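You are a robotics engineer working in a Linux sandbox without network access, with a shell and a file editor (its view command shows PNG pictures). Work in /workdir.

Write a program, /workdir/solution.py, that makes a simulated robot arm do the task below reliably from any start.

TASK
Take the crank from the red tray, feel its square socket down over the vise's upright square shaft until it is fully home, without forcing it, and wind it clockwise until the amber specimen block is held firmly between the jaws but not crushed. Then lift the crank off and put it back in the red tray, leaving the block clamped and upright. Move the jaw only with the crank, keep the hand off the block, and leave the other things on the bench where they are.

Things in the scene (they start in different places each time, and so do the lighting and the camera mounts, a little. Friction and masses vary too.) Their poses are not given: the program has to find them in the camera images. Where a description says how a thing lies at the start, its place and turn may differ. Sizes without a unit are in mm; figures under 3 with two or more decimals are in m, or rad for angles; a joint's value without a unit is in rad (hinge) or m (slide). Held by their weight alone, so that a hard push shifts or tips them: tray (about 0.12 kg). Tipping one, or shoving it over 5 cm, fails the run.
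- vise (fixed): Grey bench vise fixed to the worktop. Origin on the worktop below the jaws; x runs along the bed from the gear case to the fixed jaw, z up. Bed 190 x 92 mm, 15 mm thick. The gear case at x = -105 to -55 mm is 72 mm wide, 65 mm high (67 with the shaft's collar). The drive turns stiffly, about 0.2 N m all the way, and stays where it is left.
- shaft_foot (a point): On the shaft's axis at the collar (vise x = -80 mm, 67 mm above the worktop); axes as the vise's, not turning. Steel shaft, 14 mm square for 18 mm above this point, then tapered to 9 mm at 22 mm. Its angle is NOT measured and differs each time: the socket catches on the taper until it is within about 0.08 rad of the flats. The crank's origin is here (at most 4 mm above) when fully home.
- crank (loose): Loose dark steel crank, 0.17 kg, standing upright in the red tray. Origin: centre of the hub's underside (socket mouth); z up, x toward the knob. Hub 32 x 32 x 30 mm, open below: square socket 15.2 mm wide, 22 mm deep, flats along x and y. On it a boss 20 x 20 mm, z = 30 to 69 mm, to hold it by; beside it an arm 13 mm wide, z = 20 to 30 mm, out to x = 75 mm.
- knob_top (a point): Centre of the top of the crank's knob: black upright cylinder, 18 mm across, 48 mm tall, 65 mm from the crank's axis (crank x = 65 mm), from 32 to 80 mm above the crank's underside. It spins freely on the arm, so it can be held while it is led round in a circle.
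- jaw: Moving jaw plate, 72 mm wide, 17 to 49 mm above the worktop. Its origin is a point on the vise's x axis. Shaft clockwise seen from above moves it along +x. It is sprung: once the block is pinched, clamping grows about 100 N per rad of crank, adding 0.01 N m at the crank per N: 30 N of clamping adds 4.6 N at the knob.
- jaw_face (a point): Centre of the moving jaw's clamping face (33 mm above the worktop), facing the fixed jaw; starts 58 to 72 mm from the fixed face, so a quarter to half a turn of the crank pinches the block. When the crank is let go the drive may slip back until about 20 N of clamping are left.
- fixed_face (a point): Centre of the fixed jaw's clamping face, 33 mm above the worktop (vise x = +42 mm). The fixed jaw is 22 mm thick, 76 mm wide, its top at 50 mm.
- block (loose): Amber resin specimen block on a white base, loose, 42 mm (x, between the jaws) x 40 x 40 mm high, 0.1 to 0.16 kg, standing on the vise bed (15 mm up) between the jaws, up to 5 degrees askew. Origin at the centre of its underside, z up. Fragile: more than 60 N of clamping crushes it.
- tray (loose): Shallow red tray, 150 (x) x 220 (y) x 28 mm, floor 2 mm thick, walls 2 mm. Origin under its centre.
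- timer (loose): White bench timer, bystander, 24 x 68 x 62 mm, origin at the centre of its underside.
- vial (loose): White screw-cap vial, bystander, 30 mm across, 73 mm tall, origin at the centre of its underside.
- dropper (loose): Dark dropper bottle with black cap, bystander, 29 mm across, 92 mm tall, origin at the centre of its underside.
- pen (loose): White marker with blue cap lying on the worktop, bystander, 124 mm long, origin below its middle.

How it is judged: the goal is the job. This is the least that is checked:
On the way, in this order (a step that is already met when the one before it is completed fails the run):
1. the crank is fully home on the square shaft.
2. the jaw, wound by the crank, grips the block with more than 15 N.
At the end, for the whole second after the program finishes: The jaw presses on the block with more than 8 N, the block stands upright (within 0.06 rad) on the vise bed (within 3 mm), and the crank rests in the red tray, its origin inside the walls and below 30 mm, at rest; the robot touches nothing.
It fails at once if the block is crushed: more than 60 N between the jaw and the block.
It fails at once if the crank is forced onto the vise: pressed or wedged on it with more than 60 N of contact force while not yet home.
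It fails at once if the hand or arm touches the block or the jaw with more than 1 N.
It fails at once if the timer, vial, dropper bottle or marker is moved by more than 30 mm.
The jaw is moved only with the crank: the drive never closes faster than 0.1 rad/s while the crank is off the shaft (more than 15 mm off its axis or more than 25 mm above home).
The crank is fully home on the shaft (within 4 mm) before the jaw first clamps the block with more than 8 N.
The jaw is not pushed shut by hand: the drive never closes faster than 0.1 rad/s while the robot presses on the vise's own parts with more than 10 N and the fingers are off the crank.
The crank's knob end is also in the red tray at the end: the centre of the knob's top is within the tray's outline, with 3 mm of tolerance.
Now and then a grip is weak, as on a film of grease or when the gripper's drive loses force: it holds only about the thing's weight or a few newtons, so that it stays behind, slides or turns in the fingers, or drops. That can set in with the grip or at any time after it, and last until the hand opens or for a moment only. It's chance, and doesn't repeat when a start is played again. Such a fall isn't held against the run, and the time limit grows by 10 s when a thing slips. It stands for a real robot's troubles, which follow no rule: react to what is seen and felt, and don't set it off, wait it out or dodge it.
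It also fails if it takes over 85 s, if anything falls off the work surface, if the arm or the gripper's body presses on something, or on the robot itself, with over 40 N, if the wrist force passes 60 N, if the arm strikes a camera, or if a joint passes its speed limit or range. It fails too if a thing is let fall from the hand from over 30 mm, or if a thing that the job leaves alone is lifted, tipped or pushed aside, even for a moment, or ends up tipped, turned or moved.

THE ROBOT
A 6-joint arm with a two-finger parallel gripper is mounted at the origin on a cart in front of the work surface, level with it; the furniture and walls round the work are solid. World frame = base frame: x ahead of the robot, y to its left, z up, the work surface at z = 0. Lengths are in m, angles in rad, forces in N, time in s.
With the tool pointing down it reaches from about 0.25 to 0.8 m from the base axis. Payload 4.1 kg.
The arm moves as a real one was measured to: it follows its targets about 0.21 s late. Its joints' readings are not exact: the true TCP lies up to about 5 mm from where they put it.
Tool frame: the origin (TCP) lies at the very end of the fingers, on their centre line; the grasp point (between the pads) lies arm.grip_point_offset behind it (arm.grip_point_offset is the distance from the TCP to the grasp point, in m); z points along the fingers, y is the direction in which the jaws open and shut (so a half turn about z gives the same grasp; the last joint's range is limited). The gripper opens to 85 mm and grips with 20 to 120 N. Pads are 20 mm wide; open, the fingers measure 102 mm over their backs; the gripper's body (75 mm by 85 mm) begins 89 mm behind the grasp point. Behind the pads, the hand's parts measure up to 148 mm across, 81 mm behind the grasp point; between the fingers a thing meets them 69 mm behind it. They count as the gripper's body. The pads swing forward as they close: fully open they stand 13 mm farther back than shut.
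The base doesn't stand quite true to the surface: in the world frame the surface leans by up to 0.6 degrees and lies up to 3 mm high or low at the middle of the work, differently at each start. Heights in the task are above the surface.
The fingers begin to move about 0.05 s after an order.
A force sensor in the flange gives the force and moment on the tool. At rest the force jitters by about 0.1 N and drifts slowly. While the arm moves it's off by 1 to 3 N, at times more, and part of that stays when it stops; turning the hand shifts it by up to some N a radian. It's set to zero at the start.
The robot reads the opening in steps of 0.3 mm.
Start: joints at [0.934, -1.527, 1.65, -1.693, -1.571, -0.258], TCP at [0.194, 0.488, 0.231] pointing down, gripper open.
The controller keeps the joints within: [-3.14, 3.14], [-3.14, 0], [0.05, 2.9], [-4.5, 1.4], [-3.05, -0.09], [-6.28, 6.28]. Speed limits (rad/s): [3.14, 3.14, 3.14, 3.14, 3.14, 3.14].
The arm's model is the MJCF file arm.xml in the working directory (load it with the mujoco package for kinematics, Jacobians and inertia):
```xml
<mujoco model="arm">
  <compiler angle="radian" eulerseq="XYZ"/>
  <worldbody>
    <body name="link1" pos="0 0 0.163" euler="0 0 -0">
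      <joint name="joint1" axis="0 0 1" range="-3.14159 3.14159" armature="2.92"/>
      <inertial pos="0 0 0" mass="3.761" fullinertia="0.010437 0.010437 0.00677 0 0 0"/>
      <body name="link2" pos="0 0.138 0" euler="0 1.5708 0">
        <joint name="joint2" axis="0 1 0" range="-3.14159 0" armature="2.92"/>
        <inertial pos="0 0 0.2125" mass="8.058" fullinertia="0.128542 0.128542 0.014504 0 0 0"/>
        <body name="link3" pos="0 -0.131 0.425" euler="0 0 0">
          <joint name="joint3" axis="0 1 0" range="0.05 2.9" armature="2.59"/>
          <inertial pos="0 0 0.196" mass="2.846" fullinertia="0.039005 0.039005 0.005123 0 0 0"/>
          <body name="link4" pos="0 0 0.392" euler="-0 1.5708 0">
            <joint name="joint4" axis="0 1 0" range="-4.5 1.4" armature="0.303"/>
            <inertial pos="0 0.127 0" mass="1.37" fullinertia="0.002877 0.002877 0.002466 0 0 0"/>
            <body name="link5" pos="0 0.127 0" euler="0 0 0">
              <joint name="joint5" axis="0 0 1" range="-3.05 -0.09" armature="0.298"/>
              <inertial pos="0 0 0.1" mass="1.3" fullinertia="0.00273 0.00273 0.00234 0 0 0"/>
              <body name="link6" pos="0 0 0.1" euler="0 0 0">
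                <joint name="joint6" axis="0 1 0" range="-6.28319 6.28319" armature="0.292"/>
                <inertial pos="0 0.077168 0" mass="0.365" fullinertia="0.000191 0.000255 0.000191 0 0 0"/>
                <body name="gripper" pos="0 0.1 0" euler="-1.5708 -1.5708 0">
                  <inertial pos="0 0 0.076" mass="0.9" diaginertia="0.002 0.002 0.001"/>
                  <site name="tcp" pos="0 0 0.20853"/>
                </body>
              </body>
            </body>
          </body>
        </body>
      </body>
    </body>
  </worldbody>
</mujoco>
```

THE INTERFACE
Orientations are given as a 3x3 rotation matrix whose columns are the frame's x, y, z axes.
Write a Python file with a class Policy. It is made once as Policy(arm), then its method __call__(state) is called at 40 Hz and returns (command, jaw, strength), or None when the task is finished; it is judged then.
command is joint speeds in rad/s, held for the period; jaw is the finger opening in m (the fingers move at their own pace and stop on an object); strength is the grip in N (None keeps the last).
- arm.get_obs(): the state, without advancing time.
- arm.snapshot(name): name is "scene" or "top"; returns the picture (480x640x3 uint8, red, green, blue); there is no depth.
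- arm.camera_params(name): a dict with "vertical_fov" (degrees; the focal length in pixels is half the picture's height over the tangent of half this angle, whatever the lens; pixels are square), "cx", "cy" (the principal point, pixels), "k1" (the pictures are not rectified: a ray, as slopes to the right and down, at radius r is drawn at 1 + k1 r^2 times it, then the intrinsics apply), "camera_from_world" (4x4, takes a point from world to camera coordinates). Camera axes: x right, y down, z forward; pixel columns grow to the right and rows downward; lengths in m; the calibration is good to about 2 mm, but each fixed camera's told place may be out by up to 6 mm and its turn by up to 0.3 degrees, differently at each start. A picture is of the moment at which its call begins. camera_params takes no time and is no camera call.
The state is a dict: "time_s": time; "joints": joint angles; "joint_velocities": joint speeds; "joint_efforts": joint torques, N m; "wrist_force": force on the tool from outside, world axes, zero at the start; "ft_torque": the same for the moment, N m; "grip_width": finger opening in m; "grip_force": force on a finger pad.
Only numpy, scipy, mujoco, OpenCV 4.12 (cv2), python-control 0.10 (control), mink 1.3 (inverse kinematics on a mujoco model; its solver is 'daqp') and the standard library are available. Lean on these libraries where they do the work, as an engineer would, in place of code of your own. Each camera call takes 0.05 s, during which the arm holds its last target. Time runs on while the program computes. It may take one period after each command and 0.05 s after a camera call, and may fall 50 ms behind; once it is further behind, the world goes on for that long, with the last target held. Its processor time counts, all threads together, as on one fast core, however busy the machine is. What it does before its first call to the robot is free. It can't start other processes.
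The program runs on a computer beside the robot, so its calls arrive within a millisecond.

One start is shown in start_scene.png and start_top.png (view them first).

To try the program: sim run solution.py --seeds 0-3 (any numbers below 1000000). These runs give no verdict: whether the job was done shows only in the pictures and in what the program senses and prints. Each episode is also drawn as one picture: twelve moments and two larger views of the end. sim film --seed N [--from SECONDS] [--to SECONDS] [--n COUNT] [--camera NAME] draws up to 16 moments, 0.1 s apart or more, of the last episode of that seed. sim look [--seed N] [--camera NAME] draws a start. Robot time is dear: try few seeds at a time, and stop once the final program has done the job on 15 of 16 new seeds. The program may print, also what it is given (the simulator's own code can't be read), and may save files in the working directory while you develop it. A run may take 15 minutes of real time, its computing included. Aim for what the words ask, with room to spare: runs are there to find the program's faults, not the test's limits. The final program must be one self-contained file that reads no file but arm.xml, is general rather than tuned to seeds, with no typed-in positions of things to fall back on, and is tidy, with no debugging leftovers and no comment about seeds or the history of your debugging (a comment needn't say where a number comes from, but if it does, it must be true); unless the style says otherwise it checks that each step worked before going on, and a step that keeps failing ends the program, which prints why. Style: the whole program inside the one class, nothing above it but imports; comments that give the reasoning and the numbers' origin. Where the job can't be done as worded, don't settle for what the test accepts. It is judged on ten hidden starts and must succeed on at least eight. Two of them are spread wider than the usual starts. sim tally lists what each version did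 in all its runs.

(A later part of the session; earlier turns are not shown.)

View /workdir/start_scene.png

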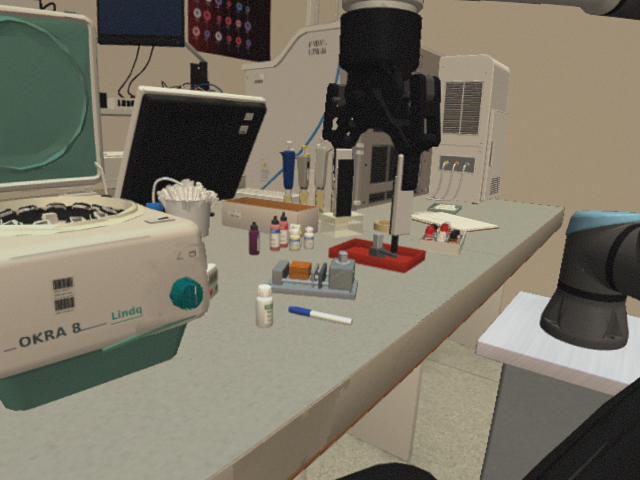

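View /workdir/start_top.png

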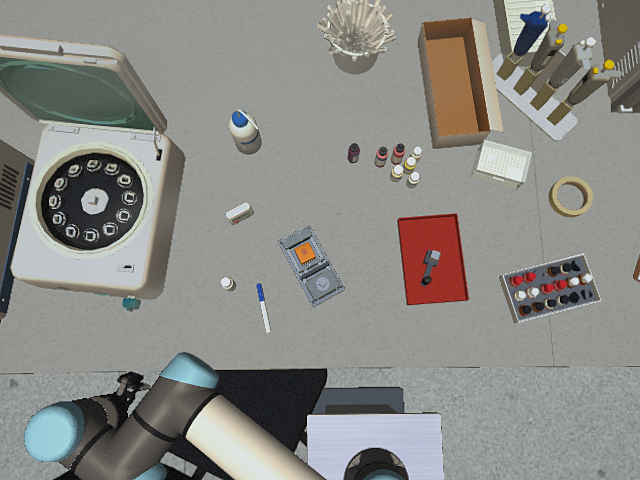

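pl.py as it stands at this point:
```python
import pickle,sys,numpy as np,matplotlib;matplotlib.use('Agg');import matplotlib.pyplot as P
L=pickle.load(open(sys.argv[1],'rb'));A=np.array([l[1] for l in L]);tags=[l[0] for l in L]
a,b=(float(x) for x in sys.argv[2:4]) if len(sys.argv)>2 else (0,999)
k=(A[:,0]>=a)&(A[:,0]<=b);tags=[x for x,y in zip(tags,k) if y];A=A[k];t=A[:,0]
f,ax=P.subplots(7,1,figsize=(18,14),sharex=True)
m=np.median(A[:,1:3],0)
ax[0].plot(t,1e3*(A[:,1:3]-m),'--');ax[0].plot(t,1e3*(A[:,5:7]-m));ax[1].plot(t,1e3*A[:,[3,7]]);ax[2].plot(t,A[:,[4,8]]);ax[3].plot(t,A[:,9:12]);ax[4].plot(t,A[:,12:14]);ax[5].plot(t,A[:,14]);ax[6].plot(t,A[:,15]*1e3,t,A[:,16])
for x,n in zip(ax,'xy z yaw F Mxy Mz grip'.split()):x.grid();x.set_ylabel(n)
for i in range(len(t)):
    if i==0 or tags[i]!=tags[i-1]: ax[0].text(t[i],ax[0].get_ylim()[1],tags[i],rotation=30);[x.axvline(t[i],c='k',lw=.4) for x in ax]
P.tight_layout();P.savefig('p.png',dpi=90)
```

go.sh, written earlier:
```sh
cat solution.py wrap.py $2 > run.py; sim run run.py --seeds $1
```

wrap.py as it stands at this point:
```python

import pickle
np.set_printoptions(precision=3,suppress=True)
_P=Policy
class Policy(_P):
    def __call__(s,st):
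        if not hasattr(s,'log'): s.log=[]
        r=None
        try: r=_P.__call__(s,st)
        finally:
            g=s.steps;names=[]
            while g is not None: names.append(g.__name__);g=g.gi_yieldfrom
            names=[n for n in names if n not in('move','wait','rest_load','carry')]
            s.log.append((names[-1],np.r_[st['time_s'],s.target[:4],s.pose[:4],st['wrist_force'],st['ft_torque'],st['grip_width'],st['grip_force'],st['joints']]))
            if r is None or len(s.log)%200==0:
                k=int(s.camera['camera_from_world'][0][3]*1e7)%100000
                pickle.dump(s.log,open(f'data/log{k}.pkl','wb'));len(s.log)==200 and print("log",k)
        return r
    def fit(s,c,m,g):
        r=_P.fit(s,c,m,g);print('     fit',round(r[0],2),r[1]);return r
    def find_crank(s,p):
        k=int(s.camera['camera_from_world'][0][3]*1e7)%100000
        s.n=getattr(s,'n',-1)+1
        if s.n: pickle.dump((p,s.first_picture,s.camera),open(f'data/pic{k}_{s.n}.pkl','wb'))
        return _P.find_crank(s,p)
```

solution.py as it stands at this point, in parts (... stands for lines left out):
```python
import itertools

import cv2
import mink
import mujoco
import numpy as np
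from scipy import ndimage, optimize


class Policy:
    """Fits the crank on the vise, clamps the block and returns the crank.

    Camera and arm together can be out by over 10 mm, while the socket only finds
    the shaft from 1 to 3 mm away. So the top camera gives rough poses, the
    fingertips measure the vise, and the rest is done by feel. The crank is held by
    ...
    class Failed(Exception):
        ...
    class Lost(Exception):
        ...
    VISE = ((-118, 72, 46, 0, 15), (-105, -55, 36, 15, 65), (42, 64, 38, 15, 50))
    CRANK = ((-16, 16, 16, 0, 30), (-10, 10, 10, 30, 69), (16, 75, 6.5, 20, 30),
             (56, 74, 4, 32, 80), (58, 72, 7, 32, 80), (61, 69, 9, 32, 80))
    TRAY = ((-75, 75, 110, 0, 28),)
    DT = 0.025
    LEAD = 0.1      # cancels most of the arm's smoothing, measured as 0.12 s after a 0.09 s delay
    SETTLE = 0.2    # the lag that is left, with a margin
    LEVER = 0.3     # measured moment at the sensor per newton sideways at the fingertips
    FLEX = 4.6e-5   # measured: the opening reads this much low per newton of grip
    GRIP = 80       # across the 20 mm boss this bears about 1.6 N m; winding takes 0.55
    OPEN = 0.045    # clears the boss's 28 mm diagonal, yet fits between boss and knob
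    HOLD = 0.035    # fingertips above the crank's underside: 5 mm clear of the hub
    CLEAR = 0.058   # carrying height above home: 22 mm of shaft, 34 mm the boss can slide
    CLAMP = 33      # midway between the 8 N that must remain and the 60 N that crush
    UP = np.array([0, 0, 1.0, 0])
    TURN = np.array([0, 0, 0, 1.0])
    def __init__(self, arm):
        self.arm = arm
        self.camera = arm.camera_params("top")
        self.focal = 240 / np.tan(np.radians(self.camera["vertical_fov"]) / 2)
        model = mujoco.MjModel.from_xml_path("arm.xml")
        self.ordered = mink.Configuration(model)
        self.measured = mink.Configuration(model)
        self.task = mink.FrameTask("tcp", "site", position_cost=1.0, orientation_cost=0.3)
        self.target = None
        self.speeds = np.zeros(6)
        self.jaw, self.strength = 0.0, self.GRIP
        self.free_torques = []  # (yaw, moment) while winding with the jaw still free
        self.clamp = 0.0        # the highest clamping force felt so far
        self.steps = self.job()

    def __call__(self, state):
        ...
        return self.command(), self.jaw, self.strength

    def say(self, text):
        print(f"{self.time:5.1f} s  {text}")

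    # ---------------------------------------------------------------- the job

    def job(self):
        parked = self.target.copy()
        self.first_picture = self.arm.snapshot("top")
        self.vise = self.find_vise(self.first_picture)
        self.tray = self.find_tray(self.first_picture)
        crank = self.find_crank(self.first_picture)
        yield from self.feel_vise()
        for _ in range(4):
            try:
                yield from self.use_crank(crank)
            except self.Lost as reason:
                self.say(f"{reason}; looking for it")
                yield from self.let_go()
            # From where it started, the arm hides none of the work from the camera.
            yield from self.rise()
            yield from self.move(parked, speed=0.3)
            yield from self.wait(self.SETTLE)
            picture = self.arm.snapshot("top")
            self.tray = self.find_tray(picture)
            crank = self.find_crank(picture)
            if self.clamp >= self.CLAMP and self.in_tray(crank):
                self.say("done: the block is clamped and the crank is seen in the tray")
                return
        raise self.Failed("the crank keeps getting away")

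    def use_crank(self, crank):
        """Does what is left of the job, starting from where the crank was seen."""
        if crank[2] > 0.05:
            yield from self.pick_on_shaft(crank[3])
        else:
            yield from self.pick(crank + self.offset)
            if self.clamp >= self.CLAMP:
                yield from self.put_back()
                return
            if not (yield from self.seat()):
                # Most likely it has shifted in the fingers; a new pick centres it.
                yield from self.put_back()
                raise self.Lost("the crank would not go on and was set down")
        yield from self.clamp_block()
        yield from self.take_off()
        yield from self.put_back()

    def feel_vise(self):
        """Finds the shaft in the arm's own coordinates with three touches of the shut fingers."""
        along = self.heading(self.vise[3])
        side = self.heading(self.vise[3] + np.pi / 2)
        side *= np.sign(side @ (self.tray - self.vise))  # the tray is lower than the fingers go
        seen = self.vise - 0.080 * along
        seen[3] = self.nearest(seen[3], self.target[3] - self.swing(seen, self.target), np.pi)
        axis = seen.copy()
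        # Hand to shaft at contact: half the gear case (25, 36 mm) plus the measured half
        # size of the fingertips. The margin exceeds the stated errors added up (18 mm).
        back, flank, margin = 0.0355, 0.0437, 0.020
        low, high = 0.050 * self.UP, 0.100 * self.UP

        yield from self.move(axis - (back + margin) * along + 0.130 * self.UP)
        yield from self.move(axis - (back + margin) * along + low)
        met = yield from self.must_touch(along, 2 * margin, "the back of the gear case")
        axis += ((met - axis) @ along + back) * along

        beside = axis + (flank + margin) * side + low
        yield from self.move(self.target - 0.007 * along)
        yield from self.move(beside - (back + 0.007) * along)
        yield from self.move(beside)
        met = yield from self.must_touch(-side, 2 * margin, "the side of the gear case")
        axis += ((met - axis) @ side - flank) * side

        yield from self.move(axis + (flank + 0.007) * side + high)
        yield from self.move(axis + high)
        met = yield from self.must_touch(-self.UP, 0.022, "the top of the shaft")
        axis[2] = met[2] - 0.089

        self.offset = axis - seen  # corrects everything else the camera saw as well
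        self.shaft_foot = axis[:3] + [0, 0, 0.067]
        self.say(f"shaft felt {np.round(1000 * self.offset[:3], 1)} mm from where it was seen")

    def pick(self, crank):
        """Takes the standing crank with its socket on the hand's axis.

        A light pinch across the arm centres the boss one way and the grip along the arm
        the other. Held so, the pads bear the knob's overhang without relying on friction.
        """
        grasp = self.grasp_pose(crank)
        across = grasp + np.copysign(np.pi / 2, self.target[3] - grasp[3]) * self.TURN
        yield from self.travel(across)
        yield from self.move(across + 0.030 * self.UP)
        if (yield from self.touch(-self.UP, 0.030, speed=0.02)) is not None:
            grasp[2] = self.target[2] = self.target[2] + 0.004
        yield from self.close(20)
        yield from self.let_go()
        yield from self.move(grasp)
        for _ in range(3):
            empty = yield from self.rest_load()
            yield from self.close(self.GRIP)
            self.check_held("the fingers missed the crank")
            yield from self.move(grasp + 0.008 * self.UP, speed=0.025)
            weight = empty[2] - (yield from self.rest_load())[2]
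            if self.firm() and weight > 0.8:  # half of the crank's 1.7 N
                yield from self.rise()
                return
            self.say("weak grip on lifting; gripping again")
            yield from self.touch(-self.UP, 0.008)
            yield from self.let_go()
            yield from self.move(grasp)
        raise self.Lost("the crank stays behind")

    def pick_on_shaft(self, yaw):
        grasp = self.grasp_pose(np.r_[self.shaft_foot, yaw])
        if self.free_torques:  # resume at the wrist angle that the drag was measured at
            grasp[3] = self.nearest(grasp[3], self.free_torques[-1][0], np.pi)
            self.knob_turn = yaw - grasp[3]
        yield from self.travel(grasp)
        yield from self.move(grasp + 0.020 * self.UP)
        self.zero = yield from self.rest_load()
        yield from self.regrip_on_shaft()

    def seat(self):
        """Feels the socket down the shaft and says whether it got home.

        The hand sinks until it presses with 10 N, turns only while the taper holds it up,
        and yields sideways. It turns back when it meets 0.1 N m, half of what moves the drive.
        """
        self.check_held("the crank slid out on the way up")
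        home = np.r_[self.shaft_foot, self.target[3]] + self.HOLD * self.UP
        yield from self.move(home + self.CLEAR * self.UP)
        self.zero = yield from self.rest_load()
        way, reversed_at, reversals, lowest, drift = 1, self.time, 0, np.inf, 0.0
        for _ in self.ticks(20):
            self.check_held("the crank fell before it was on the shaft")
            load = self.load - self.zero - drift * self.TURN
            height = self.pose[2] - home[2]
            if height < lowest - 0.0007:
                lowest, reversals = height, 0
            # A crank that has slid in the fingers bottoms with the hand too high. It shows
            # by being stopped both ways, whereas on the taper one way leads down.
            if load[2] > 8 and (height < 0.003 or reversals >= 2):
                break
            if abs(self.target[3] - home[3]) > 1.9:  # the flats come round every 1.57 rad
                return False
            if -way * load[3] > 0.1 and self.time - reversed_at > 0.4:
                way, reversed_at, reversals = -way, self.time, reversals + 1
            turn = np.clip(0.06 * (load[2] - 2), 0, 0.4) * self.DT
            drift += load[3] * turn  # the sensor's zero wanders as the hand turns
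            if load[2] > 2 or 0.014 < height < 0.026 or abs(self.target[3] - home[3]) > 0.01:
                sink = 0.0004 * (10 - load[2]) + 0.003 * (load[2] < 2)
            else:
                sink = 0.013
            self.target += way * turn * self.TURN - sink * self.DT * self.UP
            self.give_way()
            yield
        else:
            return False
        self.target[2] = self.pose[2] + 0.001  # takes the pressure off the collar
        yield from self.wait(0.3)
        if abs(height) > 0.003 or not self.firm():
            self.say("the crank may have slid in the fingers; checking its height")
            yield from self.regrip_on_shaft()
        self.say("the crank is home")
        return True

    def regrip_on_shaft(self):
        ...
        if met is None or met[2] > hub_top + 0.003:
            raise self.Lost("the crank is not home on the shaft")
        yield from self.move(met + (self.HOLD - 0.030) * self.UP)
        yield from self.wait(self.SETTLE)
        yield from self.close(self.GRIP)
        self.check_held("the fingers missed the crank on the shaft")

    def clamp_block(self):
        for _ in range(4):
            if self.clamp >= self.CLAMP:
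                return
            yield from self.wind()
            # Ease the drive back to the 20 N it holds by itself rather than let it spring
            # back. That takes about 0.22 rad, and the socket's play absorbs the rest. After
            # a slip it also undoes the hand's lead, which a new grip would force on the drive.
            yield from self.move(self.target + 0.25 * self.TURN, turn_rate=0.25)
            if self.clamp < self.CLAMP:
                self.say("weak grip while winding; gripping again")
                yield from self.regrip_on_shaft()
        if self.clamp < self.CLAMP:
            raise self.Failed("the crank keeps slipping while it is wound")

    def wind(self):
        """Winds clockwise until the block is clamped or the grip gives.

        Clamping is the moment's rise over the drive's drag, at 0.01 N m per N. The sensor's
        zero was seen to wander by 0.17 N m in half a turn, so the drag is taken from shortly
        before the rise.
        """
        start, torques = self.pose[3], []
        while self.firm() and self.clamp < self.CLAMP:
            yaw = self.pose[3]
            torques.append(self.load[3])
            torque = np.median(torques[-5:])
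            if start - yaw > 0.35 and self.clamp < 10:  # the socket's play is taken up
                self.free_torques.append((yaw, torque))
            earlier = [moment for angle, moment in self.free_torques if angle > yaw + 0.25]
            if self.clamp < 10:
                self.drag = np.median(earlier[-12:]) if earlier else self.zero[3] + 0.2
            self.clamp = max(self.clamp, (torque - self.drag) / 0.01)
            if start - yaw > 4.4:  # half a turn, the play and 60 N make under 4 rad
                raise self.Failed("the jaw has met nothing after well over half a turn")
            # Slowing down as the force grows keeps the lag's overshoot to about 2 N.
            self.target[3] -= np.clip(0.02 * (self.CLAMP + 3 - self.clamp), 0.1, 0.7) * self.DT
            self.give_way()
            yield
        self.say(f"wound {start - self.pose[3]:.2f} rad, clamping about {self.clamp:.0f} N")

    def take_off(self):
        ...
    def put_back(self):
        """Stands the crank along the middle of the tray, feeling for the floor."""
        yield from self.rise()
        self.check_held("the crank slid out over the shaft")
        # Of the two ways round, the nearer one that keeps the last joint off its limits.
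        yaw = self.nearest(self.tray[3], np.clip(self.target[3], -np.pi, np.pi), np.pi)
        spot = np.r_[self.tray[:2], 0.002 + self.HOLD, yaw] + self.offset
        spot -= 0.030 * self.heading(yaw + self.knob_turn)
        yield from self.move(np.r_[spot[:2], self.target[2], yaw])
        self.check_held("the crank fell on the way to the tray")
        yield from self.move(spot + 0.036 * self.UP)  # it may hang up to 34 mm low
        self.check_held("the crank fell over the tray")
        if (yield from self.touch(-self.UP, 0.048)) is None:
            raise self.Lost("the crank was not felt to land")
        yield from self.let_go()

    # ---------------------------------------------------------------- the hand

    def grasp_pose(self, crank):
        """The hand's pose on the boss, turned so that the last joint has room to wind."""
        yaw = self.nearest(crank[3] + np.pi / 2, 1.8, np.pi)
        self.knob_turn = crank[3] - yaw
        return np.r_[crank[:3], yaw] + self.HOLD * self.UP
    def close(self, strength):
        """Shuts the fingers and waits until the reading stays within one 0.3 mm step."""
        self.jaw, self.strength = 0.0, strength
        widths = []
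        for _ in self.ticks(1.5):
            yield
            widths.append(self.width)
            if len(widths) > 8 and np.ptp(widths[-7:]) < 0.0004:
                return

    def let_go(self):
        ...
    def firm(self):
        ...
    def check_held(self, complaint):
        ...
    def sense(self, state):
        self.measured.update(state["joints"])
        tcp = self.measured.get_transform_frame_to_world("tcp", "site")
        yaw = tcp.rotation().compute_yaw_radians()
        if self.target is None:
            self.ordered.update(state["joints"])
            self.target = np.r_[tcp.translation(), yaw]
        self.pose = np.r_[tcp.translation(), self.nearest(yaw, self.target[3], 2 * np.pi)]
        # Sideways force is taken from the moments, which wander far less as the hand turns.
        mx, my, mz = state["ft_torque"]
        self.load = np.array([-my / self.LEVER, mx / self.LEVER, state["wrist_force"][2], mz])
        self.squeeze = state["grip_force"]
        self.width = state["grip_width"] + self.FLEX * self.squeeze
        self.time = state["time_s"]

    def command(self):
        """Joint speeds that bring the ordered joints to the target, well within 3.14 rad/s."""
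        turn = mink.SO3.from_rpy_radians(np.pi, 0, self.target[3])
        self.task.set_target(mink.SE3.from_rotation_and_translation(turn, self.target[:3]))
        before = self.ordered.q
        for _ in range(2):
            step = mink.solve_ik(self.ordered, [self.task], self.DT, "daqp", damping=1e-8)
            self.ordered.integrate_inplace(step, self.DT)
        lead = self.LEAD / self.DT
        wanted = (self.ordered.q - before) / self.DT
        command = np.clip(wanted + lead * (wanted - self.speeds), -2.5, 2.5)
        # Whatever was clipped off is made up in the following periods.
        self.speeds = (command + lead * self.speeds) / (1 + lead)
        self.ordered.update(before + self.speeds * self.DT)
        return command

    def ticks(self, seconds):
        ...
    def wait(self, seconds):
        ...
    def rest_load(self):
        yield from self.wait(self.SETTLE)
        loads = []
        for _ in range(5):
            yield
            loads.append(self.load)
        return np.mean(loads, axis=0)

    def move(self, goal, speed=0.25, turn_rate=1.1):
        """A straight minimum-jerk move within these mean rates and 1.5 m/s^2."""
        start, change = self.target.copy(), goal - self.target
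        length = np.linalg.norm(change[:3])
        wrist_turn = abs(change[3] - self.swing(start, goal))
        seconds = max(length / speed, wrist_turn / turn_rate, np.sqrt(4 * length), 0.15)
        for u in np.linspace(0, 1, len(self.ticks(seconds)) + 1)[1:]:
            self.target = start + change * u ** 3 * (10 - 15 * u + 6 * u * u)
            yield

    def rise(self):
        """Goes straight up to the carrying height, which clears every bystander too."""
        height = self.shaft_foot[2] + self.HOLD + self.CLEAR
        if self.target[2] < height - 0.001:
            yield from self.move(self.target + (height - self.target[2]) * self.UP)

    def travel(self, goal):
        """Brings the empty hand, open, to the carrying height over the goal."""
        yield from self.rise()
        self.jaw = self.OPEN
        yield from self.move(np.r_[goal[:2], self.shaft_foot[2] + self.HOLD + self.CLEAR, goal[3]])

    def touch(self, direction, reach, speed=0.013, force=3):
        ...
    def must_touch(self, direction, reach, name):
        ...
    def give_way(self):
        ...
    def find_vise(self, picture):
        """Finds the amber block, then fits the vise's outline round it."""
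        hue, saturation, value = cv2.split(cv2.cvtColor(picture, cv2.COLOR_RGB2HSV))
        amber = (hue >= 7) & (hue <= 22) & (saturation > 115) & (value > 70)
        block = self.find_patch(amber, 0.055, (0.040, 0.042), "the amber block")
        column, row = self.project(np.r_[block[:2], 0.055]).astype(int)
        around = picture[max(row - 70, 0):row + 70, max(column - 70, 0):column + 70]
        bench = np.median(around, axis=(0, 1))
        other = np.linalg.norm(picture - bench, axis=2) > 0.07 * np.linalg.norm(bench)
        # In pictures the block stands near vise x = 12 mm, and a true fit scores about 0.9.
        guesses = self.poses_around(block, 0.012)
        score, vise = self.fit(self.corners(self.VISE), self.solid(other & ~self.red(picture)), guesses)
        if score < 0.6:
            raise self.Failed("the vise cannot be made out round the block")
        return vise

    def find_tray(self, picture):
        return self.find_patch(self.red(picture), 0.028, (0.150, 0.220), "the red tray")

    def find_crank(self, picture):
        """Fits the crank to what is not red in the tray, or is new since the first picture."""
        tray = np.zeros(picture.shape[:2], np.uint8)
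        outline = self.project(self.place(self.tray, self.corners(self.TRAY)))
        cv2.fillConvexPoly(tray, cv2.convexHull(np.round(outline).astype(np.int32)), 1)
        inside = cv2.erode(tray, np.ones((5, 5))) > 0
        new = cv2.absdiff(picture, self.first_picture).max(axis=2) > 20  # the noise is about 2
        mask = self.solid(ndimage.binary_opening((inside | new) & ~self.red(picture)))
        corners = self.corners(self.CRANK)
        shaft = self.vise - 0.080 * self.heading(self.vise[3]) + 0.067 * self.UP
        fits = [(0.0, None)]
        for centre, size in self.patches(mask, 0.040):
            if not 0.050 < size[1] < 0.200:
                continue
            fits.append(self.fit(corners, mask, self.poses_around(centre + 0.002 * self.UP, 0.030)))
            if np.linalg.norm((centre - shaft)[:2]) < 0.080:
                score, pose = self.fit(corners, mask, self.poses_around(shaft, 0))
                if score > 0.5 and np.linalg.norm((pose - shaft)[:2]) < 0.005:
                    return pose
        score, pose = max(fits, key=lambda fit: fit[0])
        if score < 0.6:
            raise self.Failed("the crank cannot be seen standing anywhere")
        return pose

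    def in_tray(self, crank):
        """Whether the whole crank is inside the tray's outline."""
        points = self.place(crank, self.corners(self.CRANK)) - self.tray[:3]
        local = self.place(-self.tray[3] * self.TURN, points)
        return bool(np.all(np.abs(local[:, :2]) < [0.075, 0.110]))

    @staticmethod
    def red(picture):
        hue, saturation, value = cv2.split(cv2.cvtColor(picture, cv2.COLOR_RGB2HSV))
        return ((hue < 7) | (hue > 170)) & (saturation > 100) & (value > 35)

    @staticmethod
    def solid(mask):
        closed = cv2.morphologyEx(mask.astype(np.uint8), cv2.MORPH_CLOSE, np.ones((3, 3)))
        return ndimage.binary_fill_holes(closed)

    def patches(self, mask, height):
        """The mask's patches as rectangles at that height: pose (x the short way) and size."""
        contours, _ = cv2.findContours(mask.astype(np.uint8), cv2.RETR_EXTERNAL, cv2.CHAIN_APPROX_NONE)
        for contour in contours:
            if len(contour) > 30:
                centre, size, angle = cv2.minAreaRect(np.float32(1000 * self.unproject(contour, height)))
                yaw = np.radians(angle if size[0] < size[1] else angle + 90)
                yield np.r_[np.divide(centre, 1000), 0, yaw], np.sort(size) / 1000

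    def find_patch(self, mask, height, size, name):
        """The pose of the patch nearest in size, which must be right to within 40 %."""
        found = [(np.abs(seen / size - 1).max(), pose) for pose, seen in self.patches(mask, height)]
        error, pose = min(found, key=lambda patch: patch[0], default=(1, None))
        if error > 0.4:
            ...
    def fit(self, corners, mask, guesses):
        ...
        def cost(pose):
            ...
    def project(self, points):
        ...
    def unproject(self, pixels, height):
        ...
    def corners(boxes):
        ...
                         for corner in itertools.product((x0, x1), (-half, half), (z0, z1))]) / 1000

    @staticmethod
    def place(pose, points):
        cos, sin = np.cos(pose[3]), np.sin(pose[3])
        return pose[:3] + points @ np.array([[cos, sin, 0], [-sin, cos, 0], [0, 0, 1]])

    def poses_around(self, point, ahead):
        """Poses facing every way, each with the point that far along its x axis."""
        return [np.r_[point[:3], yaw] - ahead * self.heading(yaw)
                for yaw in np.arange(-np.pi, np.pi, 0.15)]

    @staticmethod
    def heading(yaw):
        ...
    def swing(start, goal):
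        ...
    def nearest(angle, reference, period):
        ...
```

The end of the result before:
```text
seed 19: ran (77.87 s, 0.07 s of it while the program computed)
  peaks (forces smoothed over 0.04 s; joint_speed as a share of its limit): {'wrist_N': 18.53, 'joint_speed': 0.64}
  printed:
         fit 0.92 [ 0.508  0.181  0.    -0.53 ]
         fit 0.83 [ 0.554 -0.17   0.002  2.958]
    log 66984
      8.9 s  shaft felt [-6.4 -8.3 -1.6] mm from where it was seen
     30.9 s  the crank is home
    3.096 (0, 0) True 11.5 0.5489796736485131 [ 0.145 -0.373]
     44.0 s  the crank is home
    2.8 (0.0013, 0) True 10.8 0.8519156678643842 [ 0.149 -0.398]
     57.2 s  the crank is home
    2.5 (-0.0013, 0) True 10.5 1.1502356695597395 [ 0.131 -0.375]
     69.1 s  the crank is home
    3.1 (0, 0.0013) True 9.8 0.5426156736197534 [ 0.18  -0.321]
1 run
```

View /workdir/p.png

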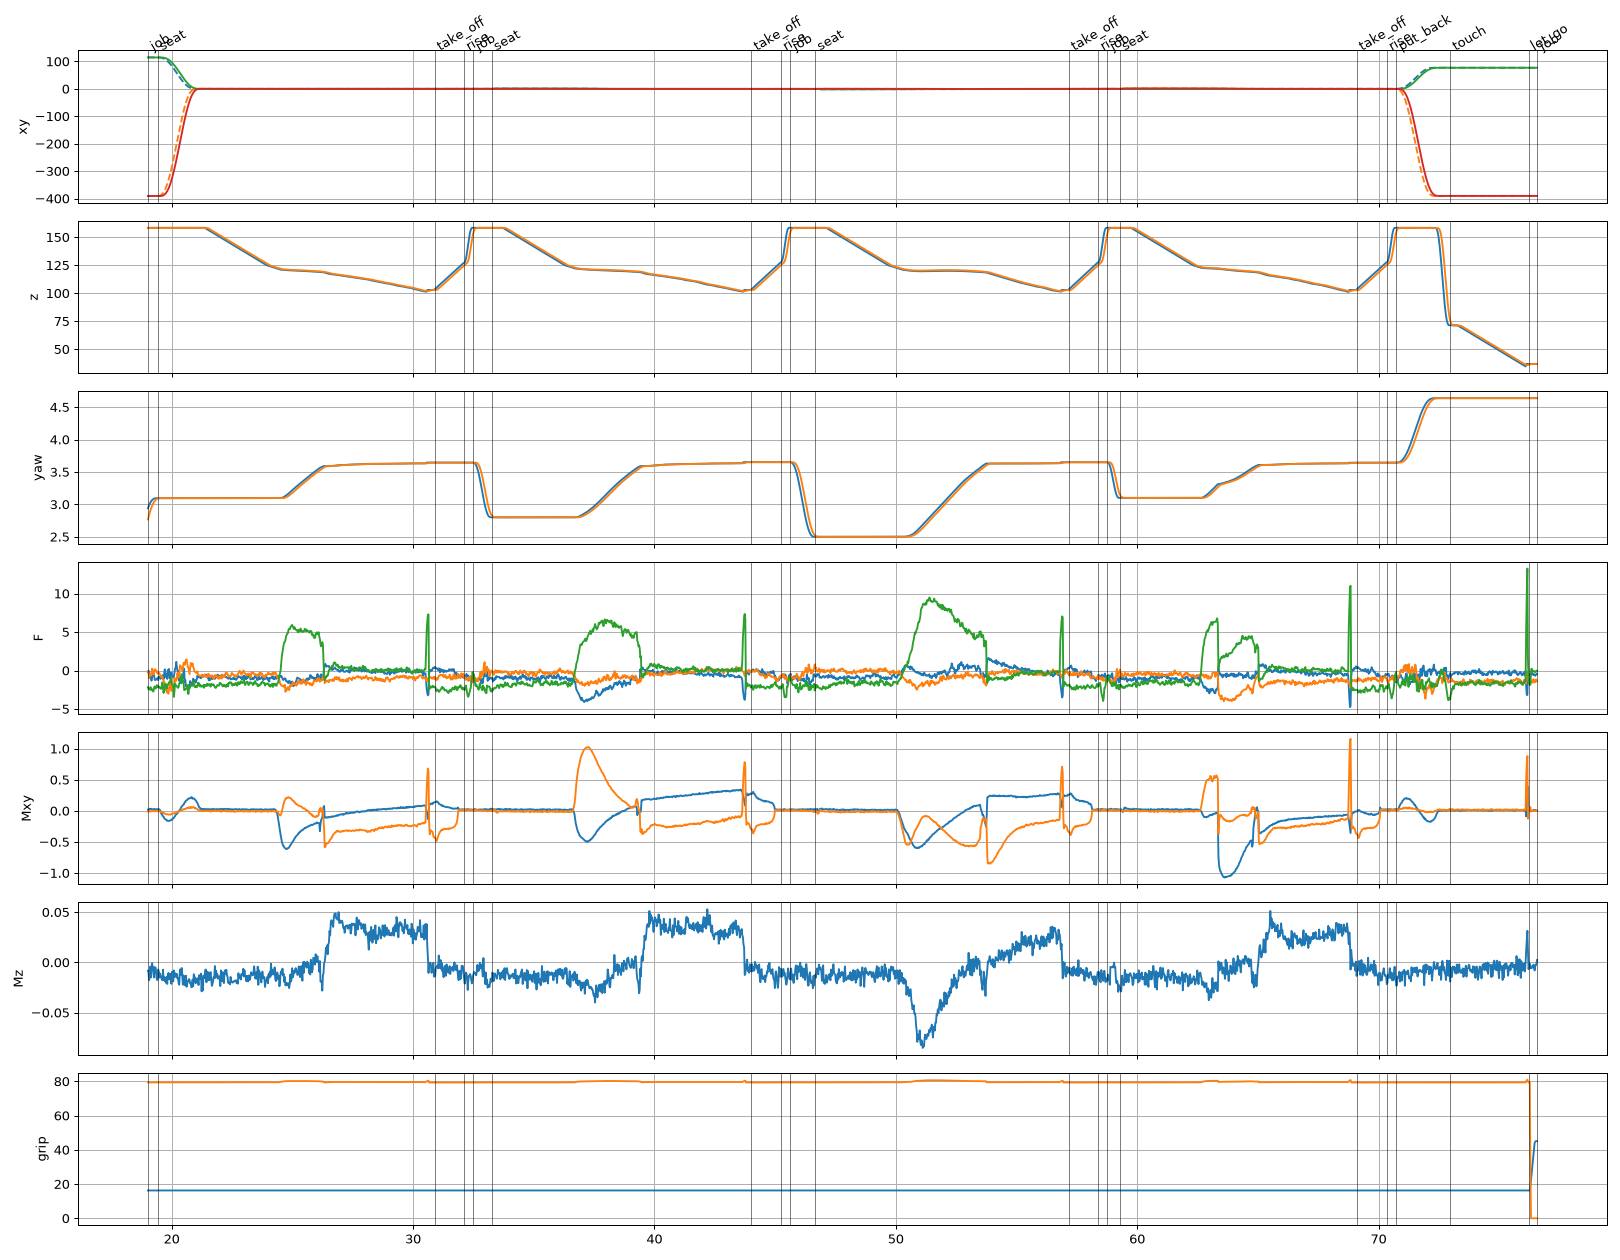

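```bash
cd /workdir; sh go.sh 19 drop.py | grep -v "drawn"; python pl.py data/log66984.pkl 50 82
```

View /workdir/p.png

```text
seed 19: ran (22.97 s, 0.07 s of it while the program computed)
  peaks (forces smoothed over 0.04 s; joint_speed as a share of its limit): {'wrist_N': 18.53, 'joint_speed': 0.63}
  printed:
         fit 0.92 [ 0.508  0.181  0.    -0.53 ]
         fit 0.83 [ 0.554 -0.17   0.002  2.958]
    log 66984
      8.9 s  shaft felt [-6.4 -8.3 -1.6] mm from where it was seen
    drop at 0.6196224370301715
     19.8 s  the crank fell before it was on the shaft; looking for it
         fit 0.28 [ 0.258  0.575  0.002 -2.769]
         fit 0.23 [ 0.441  0.104  0.002 -2.136]
     21.6 s  giving up: the crank cannot be seen standing anywhere
1 run
numpy/_core/fromnumeric.py:3860: RuntimeWarning: Mean of empty slice.
  return _methods._mean(a, axis=axis, dtype=dtype,
numpy/_core/_methods.py:136: RuntimeWarning: invalid value encountered in divide
  ret = um.true_divide(
```

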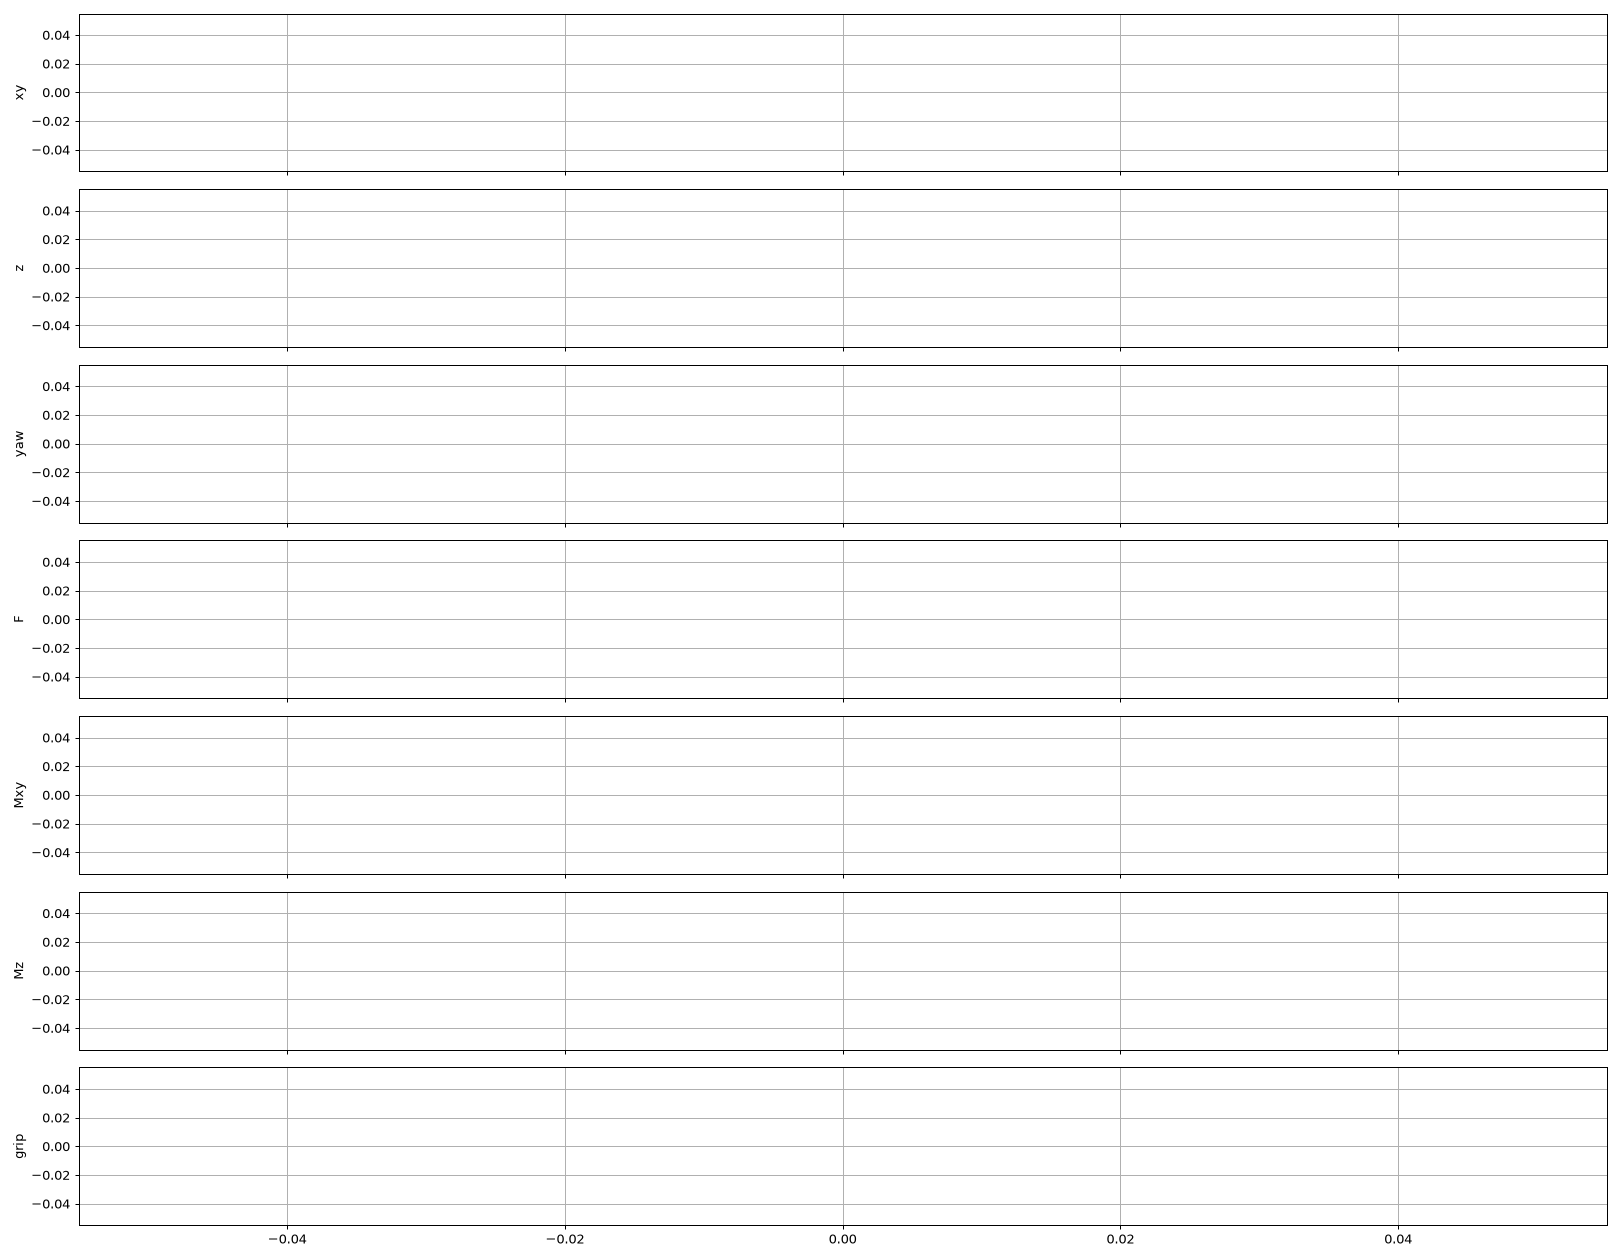

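```bash
cd /workdir; python - <<'E'
s=open('solution.py').read()
def rep(a,b):
    global s
    assert s.count(a)==1,(a,s.count(a)); s=s.replace(a,b)
def block(a,b,new):
    global s
    i=s.index(a);j=s.index(b,i);s=s[:i]+new+s[j:]
rep("from scipy import ndimage, optimize\n","from scipy import ndimage, optimize\nfrom scipy.spatial.transform import Rotation\n")
rep("""28),)

    DT""","""28),)
    # The ways the crank comes to rest, as (roll, pitch). After a fall it is on either side,
    # on its knob, or tipped on the end of its arm (20 mm up, 59 mm from the hub's edge).
    STANDING = (0, 0)
    ON_SIDE = ((np.pi / 2, 0), (-np.pi / 2, 0))
    RESTS = (STANDING, *ON_SIDE, (0, np.pi / 2), (0, np.arctan(20 / 59)))

    DT""")
rep("        self.target = None\n","        self.target = None\n        self.tilt = 0.0         # the hand's lean toward its yaw; only a fallen crank needs it\n")
rep("        self.steps = self.job()","        self.slipped = False    # whether the present grip has given at any time\n        self.steps = self.job()")
block("    def job(self):","    def feel_vise",'''    def job(self):
        parked = self.target.copy()
        self.first_picture = self.arm.snapshot("top")
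        self.vise = self.find_vise(self.first_picture)
        self.tray = self.find_tray(self.first_picture)
        crank, rest = self.find_crank(self.first_picture, [self.STANDING])
        yield from self.feel_vise()
        for _ in range(4):
            try:
                yield from self.use_crank(crank, rest)
                if self.time > 79:  # a last look would take 4 s more, and the limit is 85 s
                    self.say("done: the block is clamped and the crank was set down in the tray")
                    return
            except self.Lost as reason:
                self.say(f"{reason}; looking for it")
                yield from self.let_go()
                yield from self.rise()
            # Back as it started, the arm hides none of the work and adds nothing to the picture.
            self.jaw = 0.085
            yield from self.move(parked, speed=0.3, tilt=0)
            yield from self.wait(self.SETTLE)
            picture = self.arm.snapshot("top")
            self.tray = self.find_tray(picture)
            crank, rest = self.find_crank(picture, self.RESTS)
            if self.clamped() and self.in_tray(crank, rest):
                self.say("done: the block is clamped and the crank is seen in the tray")
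                return
        raise self.Failed("the crank keeps getting away")

    def clamped(self):
        return self.clamp >= self.CLAMP

    def use_crank(self, crank, rest):
        """Does what is left of the job, starting from where and how the crank was seen."""
        crank = crank + self.offset
        if rest == self.STANDING and crank[2] > 0.05:
            yield from self.pick_on_shaft(crank[3])
        else:
            if rest in self.ON_SIDE:
                # Only in the tray is there sure to be room for the hand to lean so low.
                crank = yield from self.fetch_fallen(crank, rest, rest)
                if self.clamped():
                    return
            if rest != self.STANDING:
                crank = yield from self.fetch_fallen(crank, rest, self.STANDING)
                if self.clamped():
                    return
            yield from self.pick(crank)
            if self.clamped():
                yield from self.put_back()
                return
            if not (yield from self.seat()):
                # Most likely it has shifted in the fingers; a new pick centres it.
                yield from self.put_back()
                raise self.Lost("the crank would not go on and was set down")
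        yield from self.clamp_block()
        yield from self.take_off()
        yield from self.put_back()

''')
rep('''        yield from self.travel(across)
        yield from self.move(across + 0.030 * self.UP)
        if (yield from self.touch(-self.UP, 0.030, speed=0.02)) is not None:
            grasp[2] = self.target[2] = self.target[2] + 0.004
''','''        yield from self.reach_for(across)
        grasp[2] = self.target[2]
''')
rep('''        yield from self.travel(grasp)
        yield from self.move(grasp + 0.020 * self.UP)
''','''        yield from self.reach_for(grasp + 0.015 * self.UP)  # it may have stuck part of the way up
''')
rep('''    def seat(self):''','''    def fetch_fallen(self, crank, rest, new_rest):
        """Brings a fallen crank to the middle of the tray, as it lies or stood up.

        The jaws close along the line it fell about, so leaning the hand rights it. Of a
        quarter turn, 0.6 rad is leant beforehand, toward the vise, and the rest after, away
        from it; that keeps the gripper's body above the vise. Returns the crank's new pose.
        """
        boss = self.place(crank, self.rested([0, 0, 0.050], rest))
        x, y, z = boss - crank[:3]
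        toward = np.arctan2(y, x)
        righting = np.arctan2(np.hypot(x, y), z) if new_rest == self.STANDING else 0.0
        yaw = self.nearest(toward, np.clip(self.target[3], -1, 1), np.pi)
        sign = np.cos(yaw - toward)

        def hand(point, yaw, tilt):  # with the fingertips 10 mm past the point
            return np.r_[point, yaw] - 0.010 * (np.sin(tilt) * self.heading(yaw) + np.cos(tilt) * self.UP)

        tilt = sign * min(righting, 0.6)
        yield from self.reach_for(hand(boss, yaw, tilt), tilt)
        yield from self.close(self.GRIP / 2)
        yield from self.rise()
        self.check_held("the fingers missed the fallen crank")

        to_vise = self.vise - self.tray
        facing = self.nearest(self.tray[3], np.arctan2(to_vise[1], to_vise[0]), np.pi)
        turn = self.nearest(facing - toward, 0, 2 * np.pi)
        crank = np.r_[self.tray[:2], self.rest_height(new_rest), crank[3] + turn] + self.offset
        crank -= 0.030 * self.heading(crank[3])
        if new_rest != self.STANDING:
            crank -= 0.050 * self.heading(facing)
        boss = self.place(crank, self.rested([0, 0, 0.050], new_rest))
        tilt -= sign * righting
        yield from self.set_down(hand(boss, yaw + turn, tilt), tilt)
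        return crank

    def seat(self):''')
rep('''            if load[2] > 8 and (height < 0.003 or reversals >= 2):
                break
''','''            if load[2] > 8 and (height < 0.003 or reversals >= 2):
                if height > 0.012 and not self.slipped:  # cocked on the tip: unsafe to let go
                    return False
                break
''')
rep("if abs(height) > 0.003 or not self.firm():","if abs(height) > 0.003 or self.slipped:")
block("            if load[2] > 2 or 0.014","            self.target += way",'''            if load[2] > 2:  # settles in 0.25 s against the measured 10 N/mm
                sink = 0.0004 * (10 - load[2])
            else:  # slower once the shaft's tip, at 22 mm, is near or has been felt
                sink = 0.007 if height < 0.026 or self.target[3] != home[3] else 0.013
''')
rep('''        yield from self.move(home + self.CLEAR * self.UP)
''','''        yield from self.move(home + self.CLEAR * self.UP)
        self.check_held("the crank fell on the way to the vise")
''')
block("    def clamp_block","    def wind",'''    def clamp_block(self):
        for attempt in itertools.count():
            if self.clamped():
                return
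            if attempt == 4:
                raise self.Failed("the crank keeps slipping while it is wound")
            if attempt > 0:
                self.say("weak grip while winding; gripping again")
                yield from self.regrip_on_shaft()
            yield from self.wind()
            # Ease the drive back to the 20 N it holds by itself rather than let it spring
            # back. That takes about 0.22 rad, and the socket's play absorbs the rest. After
            # a slip it also undoes the hand's lead, which a new grip would force on the drive.
            yield from self.move(self.target + 0.25 * self.TURN, turn_rate=0.25)

''')
rep("while self.firm() and self.clamp < self.CLAMP:","while self.firm() and not self.clamped():")
block("        spot -= 0.030 * self.heading(yaw + self.knob_turn)","    # ---------------------------------------------------------------- the hand",'''        yield from self.set_down(spot - 0.030 * self.heading(yaw + self.knob_turn))

    def set_down(self, spot, tilt=0):
        """Carries the crank over the spot, feels for the floor, lets go and withdraws."""
        yield from self.move(np.r_[spot[:2], self.target[2], spot[3]], tilt=tilt)
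        self.check_held("the crank fell on the way to the tray")
        yield from self.move(spot + 0.036 * self.UP)  # it may hang up to 34 mm low
        self.check_held("the crank fell over the tray")
        if (yield from self.touch(-self.UP, 0.048)) is None:
            raise self.Lost("the crank was not felt to land")
        yield from self.let_go()
        yield from self.rise()

''')
rep("the tray, feeling for the floor.","the tray; its own middle is at x = 30 mm.")
rep('''widths[-7:]) < 0.0004:
                return
''','''widths[-7:]) < 0.0004:
                break
        self.slipped = False
''')
rep('''        self.time = state["time_s"]
''','''        self.slipped |= not self.firm()
        self.time = state["time_s"]
''')
rep("from_rpy_radians(np.pi, 0,","from_rpy_radians(np.pi, self.tilt,")
block("    def move(self","    def rise",'''    def move(self, goal, speed=0.25, turn_rate=1.1, tilt=None):
        """A straight minimum-jerk move within these mean rates and 1.5 m/s^2."""
        start, change = self.target.copy(), goal - self.target
        first_tilt, lean = self.tilt, 0 if tilt is None else tilt - self.tilt
        length = np.linalg.norm(change[:3])
        wrist_turn = np.hypot(change[3] - self.swing(start, goal), 1.3 * lean)
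        seconds = max(length / speed, wrist_turn / turn_rate, np.sqrt(4 * length), 0.15)
        for u in np.linspace(0, 1, len(self.ticks(seconds)) + 1)[1:]:
            share = u ** 3 * (10 - 15 * u + 6 * u * u)
            self.target, self.tilt = start + share * change, first_tilt + share * lean
            yield

''')
block("    def travel(self","    def touch",'''    def reach_for(self, goal, tilt=0):
        """Brings the open hand down round the boss, feeling its way for the last 35 mm."""
        yield from self.rise()
        self.jaw = self.OPEN
        carrying = self.shaft_foot[2] + self.HOLD + self.CLEAR
        yield from self.move(np.r_[goal[:2], carrying, goal[3]], tilt=tilt)
        yield from self.move(goal + 0.035 * self.UP)
        met = yield from self.touch(-self.UP, 0.035, speed=0.018)
        if met is not None:
            if met[2] > goal[2] + 0.015:
                raise self.Lost("the fingers were stopped short of the crank")
            yield from self.move(met + 0.003 * self.UP)  # the pads swing forward as they close
        yield from self.wait(self.SETTLE)

''')
block("    def find_crank","    @staticmethod\n    def red",'''    def find_crank(self, picture, rests):
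        """Fits the crank to what is not red in the tray, or is new since the first picture.

        Returns its pose and which of the rests it is in. A true fit scores about 0.8.
        """
        tray = np.zeros(picture.shape[:2], np.uint8)
        outline = self.project(self.place(self.tray, self.corners(self.TRAY)))
        cv2.fillConvexPoly(tray, cv2.convexHull(np.round(outline).astype(np.int32)), 1)
        inside = cv2.erode(tray, np.ones((5, 5))) > 0
        new = cv2.absdiff(picture, self.first_picture).max(axis=2) > 14  # the noise is about 2
        mask = self.solid(ndimage.binary_opening((inside | new) & ~self.red(picture)))
        corners = self.corners(self.CRANK)
        shaft = self.vise - 0.080 * self.heading(self.vise[3]) + 0.067 * self.UP
        fits = []
        for centre, size in self.patches(mask, 0.030):
            if not 0.060 < size[1] < 0.200:
                continue
            if self.STANDING in rests and np.linalg.norm((centre - shaft)[:2]) < 0.080:
                score, pose = self.fit(corners, mask, self.poses_around(shaft, np.zeros(3)))
                if score > 0.5 and np.linalg.norm((pose - shaft)[:2]) < 0.005:
                    return pose, self.STANDING
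            for rest in rests:
                points = self.rested(corners, rest)
                middle = (points.min(axis=0) + points.max(axis=0)) * [0.5, 0.5, 0]
                guesses = self.poses_around(centre + self.rest_height(rest) * self.UP, middle)
                fits.append((*self.fit(points, mask, guesses), rest))
        score, pose, rest = max(fits, key=lambda fit: fit[0], default=(0, None, None))
        if score < 0.55:
            raise self.Failed("the crank cannot be made out anywhere")
        return pose, rest

    def in_tray(self, crank, rest):
        """Whether the whole crank is inside the tray's outline, with its hub down."""
        points = self.place(crank, self.rested(self.corners(self.CRANK), rest)) - self.tray[:3]
        local = self.place(-self.tray[3] * self.TURN, points)
        return crank[2] < 0.025 and np.all(np.abs(local[:, :2]) < [0.075, 0.110])

'''.replace("self.STANDING in rests and ",""))
rep("self.poses_around(block, 0.012)","self.poses_around(block, np.array([0.012, 0, 0]))")
block("    def poses_around","    @staticmethod\n    def heading",'''    @staticmethod
    def rested(points, rest):
        return Rotation.from_euler("xy", rest).apply(points)

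    def rest_height(self, rest):
        """Height of the crank's origin when it rests so on the tray's 2 mm floor."""
        return 0.002 - self.rested(self.corners(self.CRANK), rest)[:, 2].min()

    def poses_around(self, where, point):
        """Poses facing every way, each of which puts the thing's own point there."""
        return [np.r_[where[:3] - self.place(yaw * self.TURN, point), yaw]
                for yaw in np.arange(-np.pi, np.pi, 0.15)]

''')
open('solution.py','w').write(s)
w=open('wrap.py').read()
w=w[:w.index("    def fit(")]+'''    def fit(s,c,m,g):
        r=_P.fit(s,c,m,g);s.sc=getattr(s,'sc',[])+[round(float(r[0]),2)];return r
    def find_crank(s,p,rests):
        k=int(s.camera['camera_from_world'][0][3]*1e7)%100000
        s.n=getattr(s,'n',-1)+1
        if s.n: pickle.dump((p,s.first_picture,s.camera),open(f'data/pic{k}_{s.n}.pkl','wb'))
        r=None
        try: r=_P.find_crank(s,p,rests)
        finally: print('       seen',r,s.sc);s.sc=[]
        return r
'''
open('wrap.py','w').write(w)
E
cat > off.py <<'E'
import pickle,glob,time,numpy as np
from solution import Policy
np.set_printoptions(precision=3,suppress=True)
for f in sorted(glob.glob('data/pic*')):
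    p,first,cam=pickle.load(open(f,'rb'))
    class A: camera_params=lambda s,n:cam
    class Q(Policy):
        def fit(s,*a): r=Policy.fit(s,*a);sc.append(round(float(r[0]),2));return r
    sc=[];s=Q(A());s.first_picture=first;s.vise=s.find_vise(first);s.tray=s.find_tray(p);t=time.time()
    try:r=s.find_crank(p,s.RESTS);r=(r[0],s.RESTS.index(r[1]),bool(s.in_tray(*r)))
    except Exception as e:r=e
    print(f,r,sc,round(time.time()-t,2))
E
python off.py
```

```text
data/pic18964_1.pkl (array([ 0.435, -0.224,  0.018,  1.954]), 2, False) [0.88, 0.42, 0.25, 0.3, 0.61, 0.37, 0.3, 0.39, 0.8, 0.29, 0.34, 0.44, 0.22, 0.11, 0.35, 0.44] 0.33
data/pic24695_1.pkl (array([0.433, 0.107, 0.077, 3.004]), 3, False) [0.8, 0.32, 0.31, 0.32, 0.45, 0.23, 0.66, 0.31, 0.31, 0.87, 0.57] 0.22
data/pic24695_2.pkl (array([ 0.423,  0.125,  0.077, -2.39 ]), 3, False) [0.8, 0.29, 0.31, 0.33, 0.5, 0.28, 0.68, 0.18, 0.31, 0.88, 0.6] 0.22
data/pic24695_3.pkl (array([0.396, 0.055, 0.077, 1.226]), 3, False) [0.8, 0.4, 0.31, 0.28, 0.37, 0.32, 0.49, 0.29, 0.29, 0.63, 0.44] 0.22
data/pic57596_1.pkl (array([ 0.555, -0.148,  0.002, -2.919]), 0, True) [0.92, 0.35, 0.28, 0.26, 0.34, 0.3, 0.09, 0.41, 0.32, 0.32, 0.51, 0.33, 0.83, 0.44, 0.23, 0.56, 0.65] 0.35
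data/pic66984_1.pkl (array([ 0.466,  0.062,  0.018, -2.674]), 1, False) [0.92, 0.31, 0.32, 0.3, 0.36, 0.28, 0.25, 0.86, 0.39, 0.28, 0.58] 0.23
data/pic66984_2.pkl (array([ 0.514, -0.171,  0.002,  1.505]), 0, True) [0.92, 0.43, 0.32, 0.32, 0.43, 0.28, 0.84, 0.25, 0.43, 0.63, 0.68] 0.22
data/pic66984_3.pkl (array([ 0.577, -0.171,  0.002, -3.207]), 0, True) [0.92, 0.3, 0.29, 0.3, 0.41, 0.27, 0.84, 0.28, 0.24, 0.59, 0.67] 0.23
data/pic85943_1.pkl (array([ 0.325,  0.151,  0.018, -0.59 ]), 2, False) [0.91, 0.4, 0.34, 0.31, 0.44, 0.33, 0.25, 0.36, 0.82, 0.34, 0.35] 0.25
data/pic92458_1.pkl (array([ 0.473,  0.145,  0.007, -1.624]), 4, False) [0.93, 0.37, 0.29, 0.32, 0.48, 0.26, 0.09, 0.66, 0.32, 0.32, 0.64, 0.86] 0.27
data/pic92458_2.pkl (array([ 0.494,  0.133,  0.007, -1.91 ]), 4, False) [0.93, 0.38, 0.31, 0.25, 0.51, 0.26, 0.1, 0.72, 0.31, 0.33, 0.65, 0.88] 0.27
data/pic92458_3.pkl (array([ 0.539, -0.189,  0.002,  3.06 ]), 0, True) [0.93, 0.4, 0.32, 0.34, 0.34, 0.27, 0.87, 0.42, 0.26, 0.6, 0.69, 0.12, 0.43, 0.39, 0.4, 0.34, 0.43] 0.39
data/pic93120_1.pkl (array([ 0.52 , -0.225,  0.002,  2.87 ]), 0, True) [0.89, 0.34, 0.33, 0.34, 0.44, 0.35, 0.86, 0.42, 0.25, 0.58, 0.68, 0.05, 0.37, 0.34, 0.35, 0.41, 0.35] 0.36
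data/pic93120_2.pkl (array([ 0.431,  0.036,  0.067, -2.044]), 0, False) [0.89, 0.35, 0.32, 0.33, 0.44, 0.38, 0.7] 0.15
data/pic94618_1.pkl (array([ 0.447,  0.062,  0.018, -2.73 ]), 1, False) [0.87, 0.42, 0.28, 0.29, 0.55, 0.38, 0.27, 0.86, 0.4, 0.32, 0.32] 0.22
```

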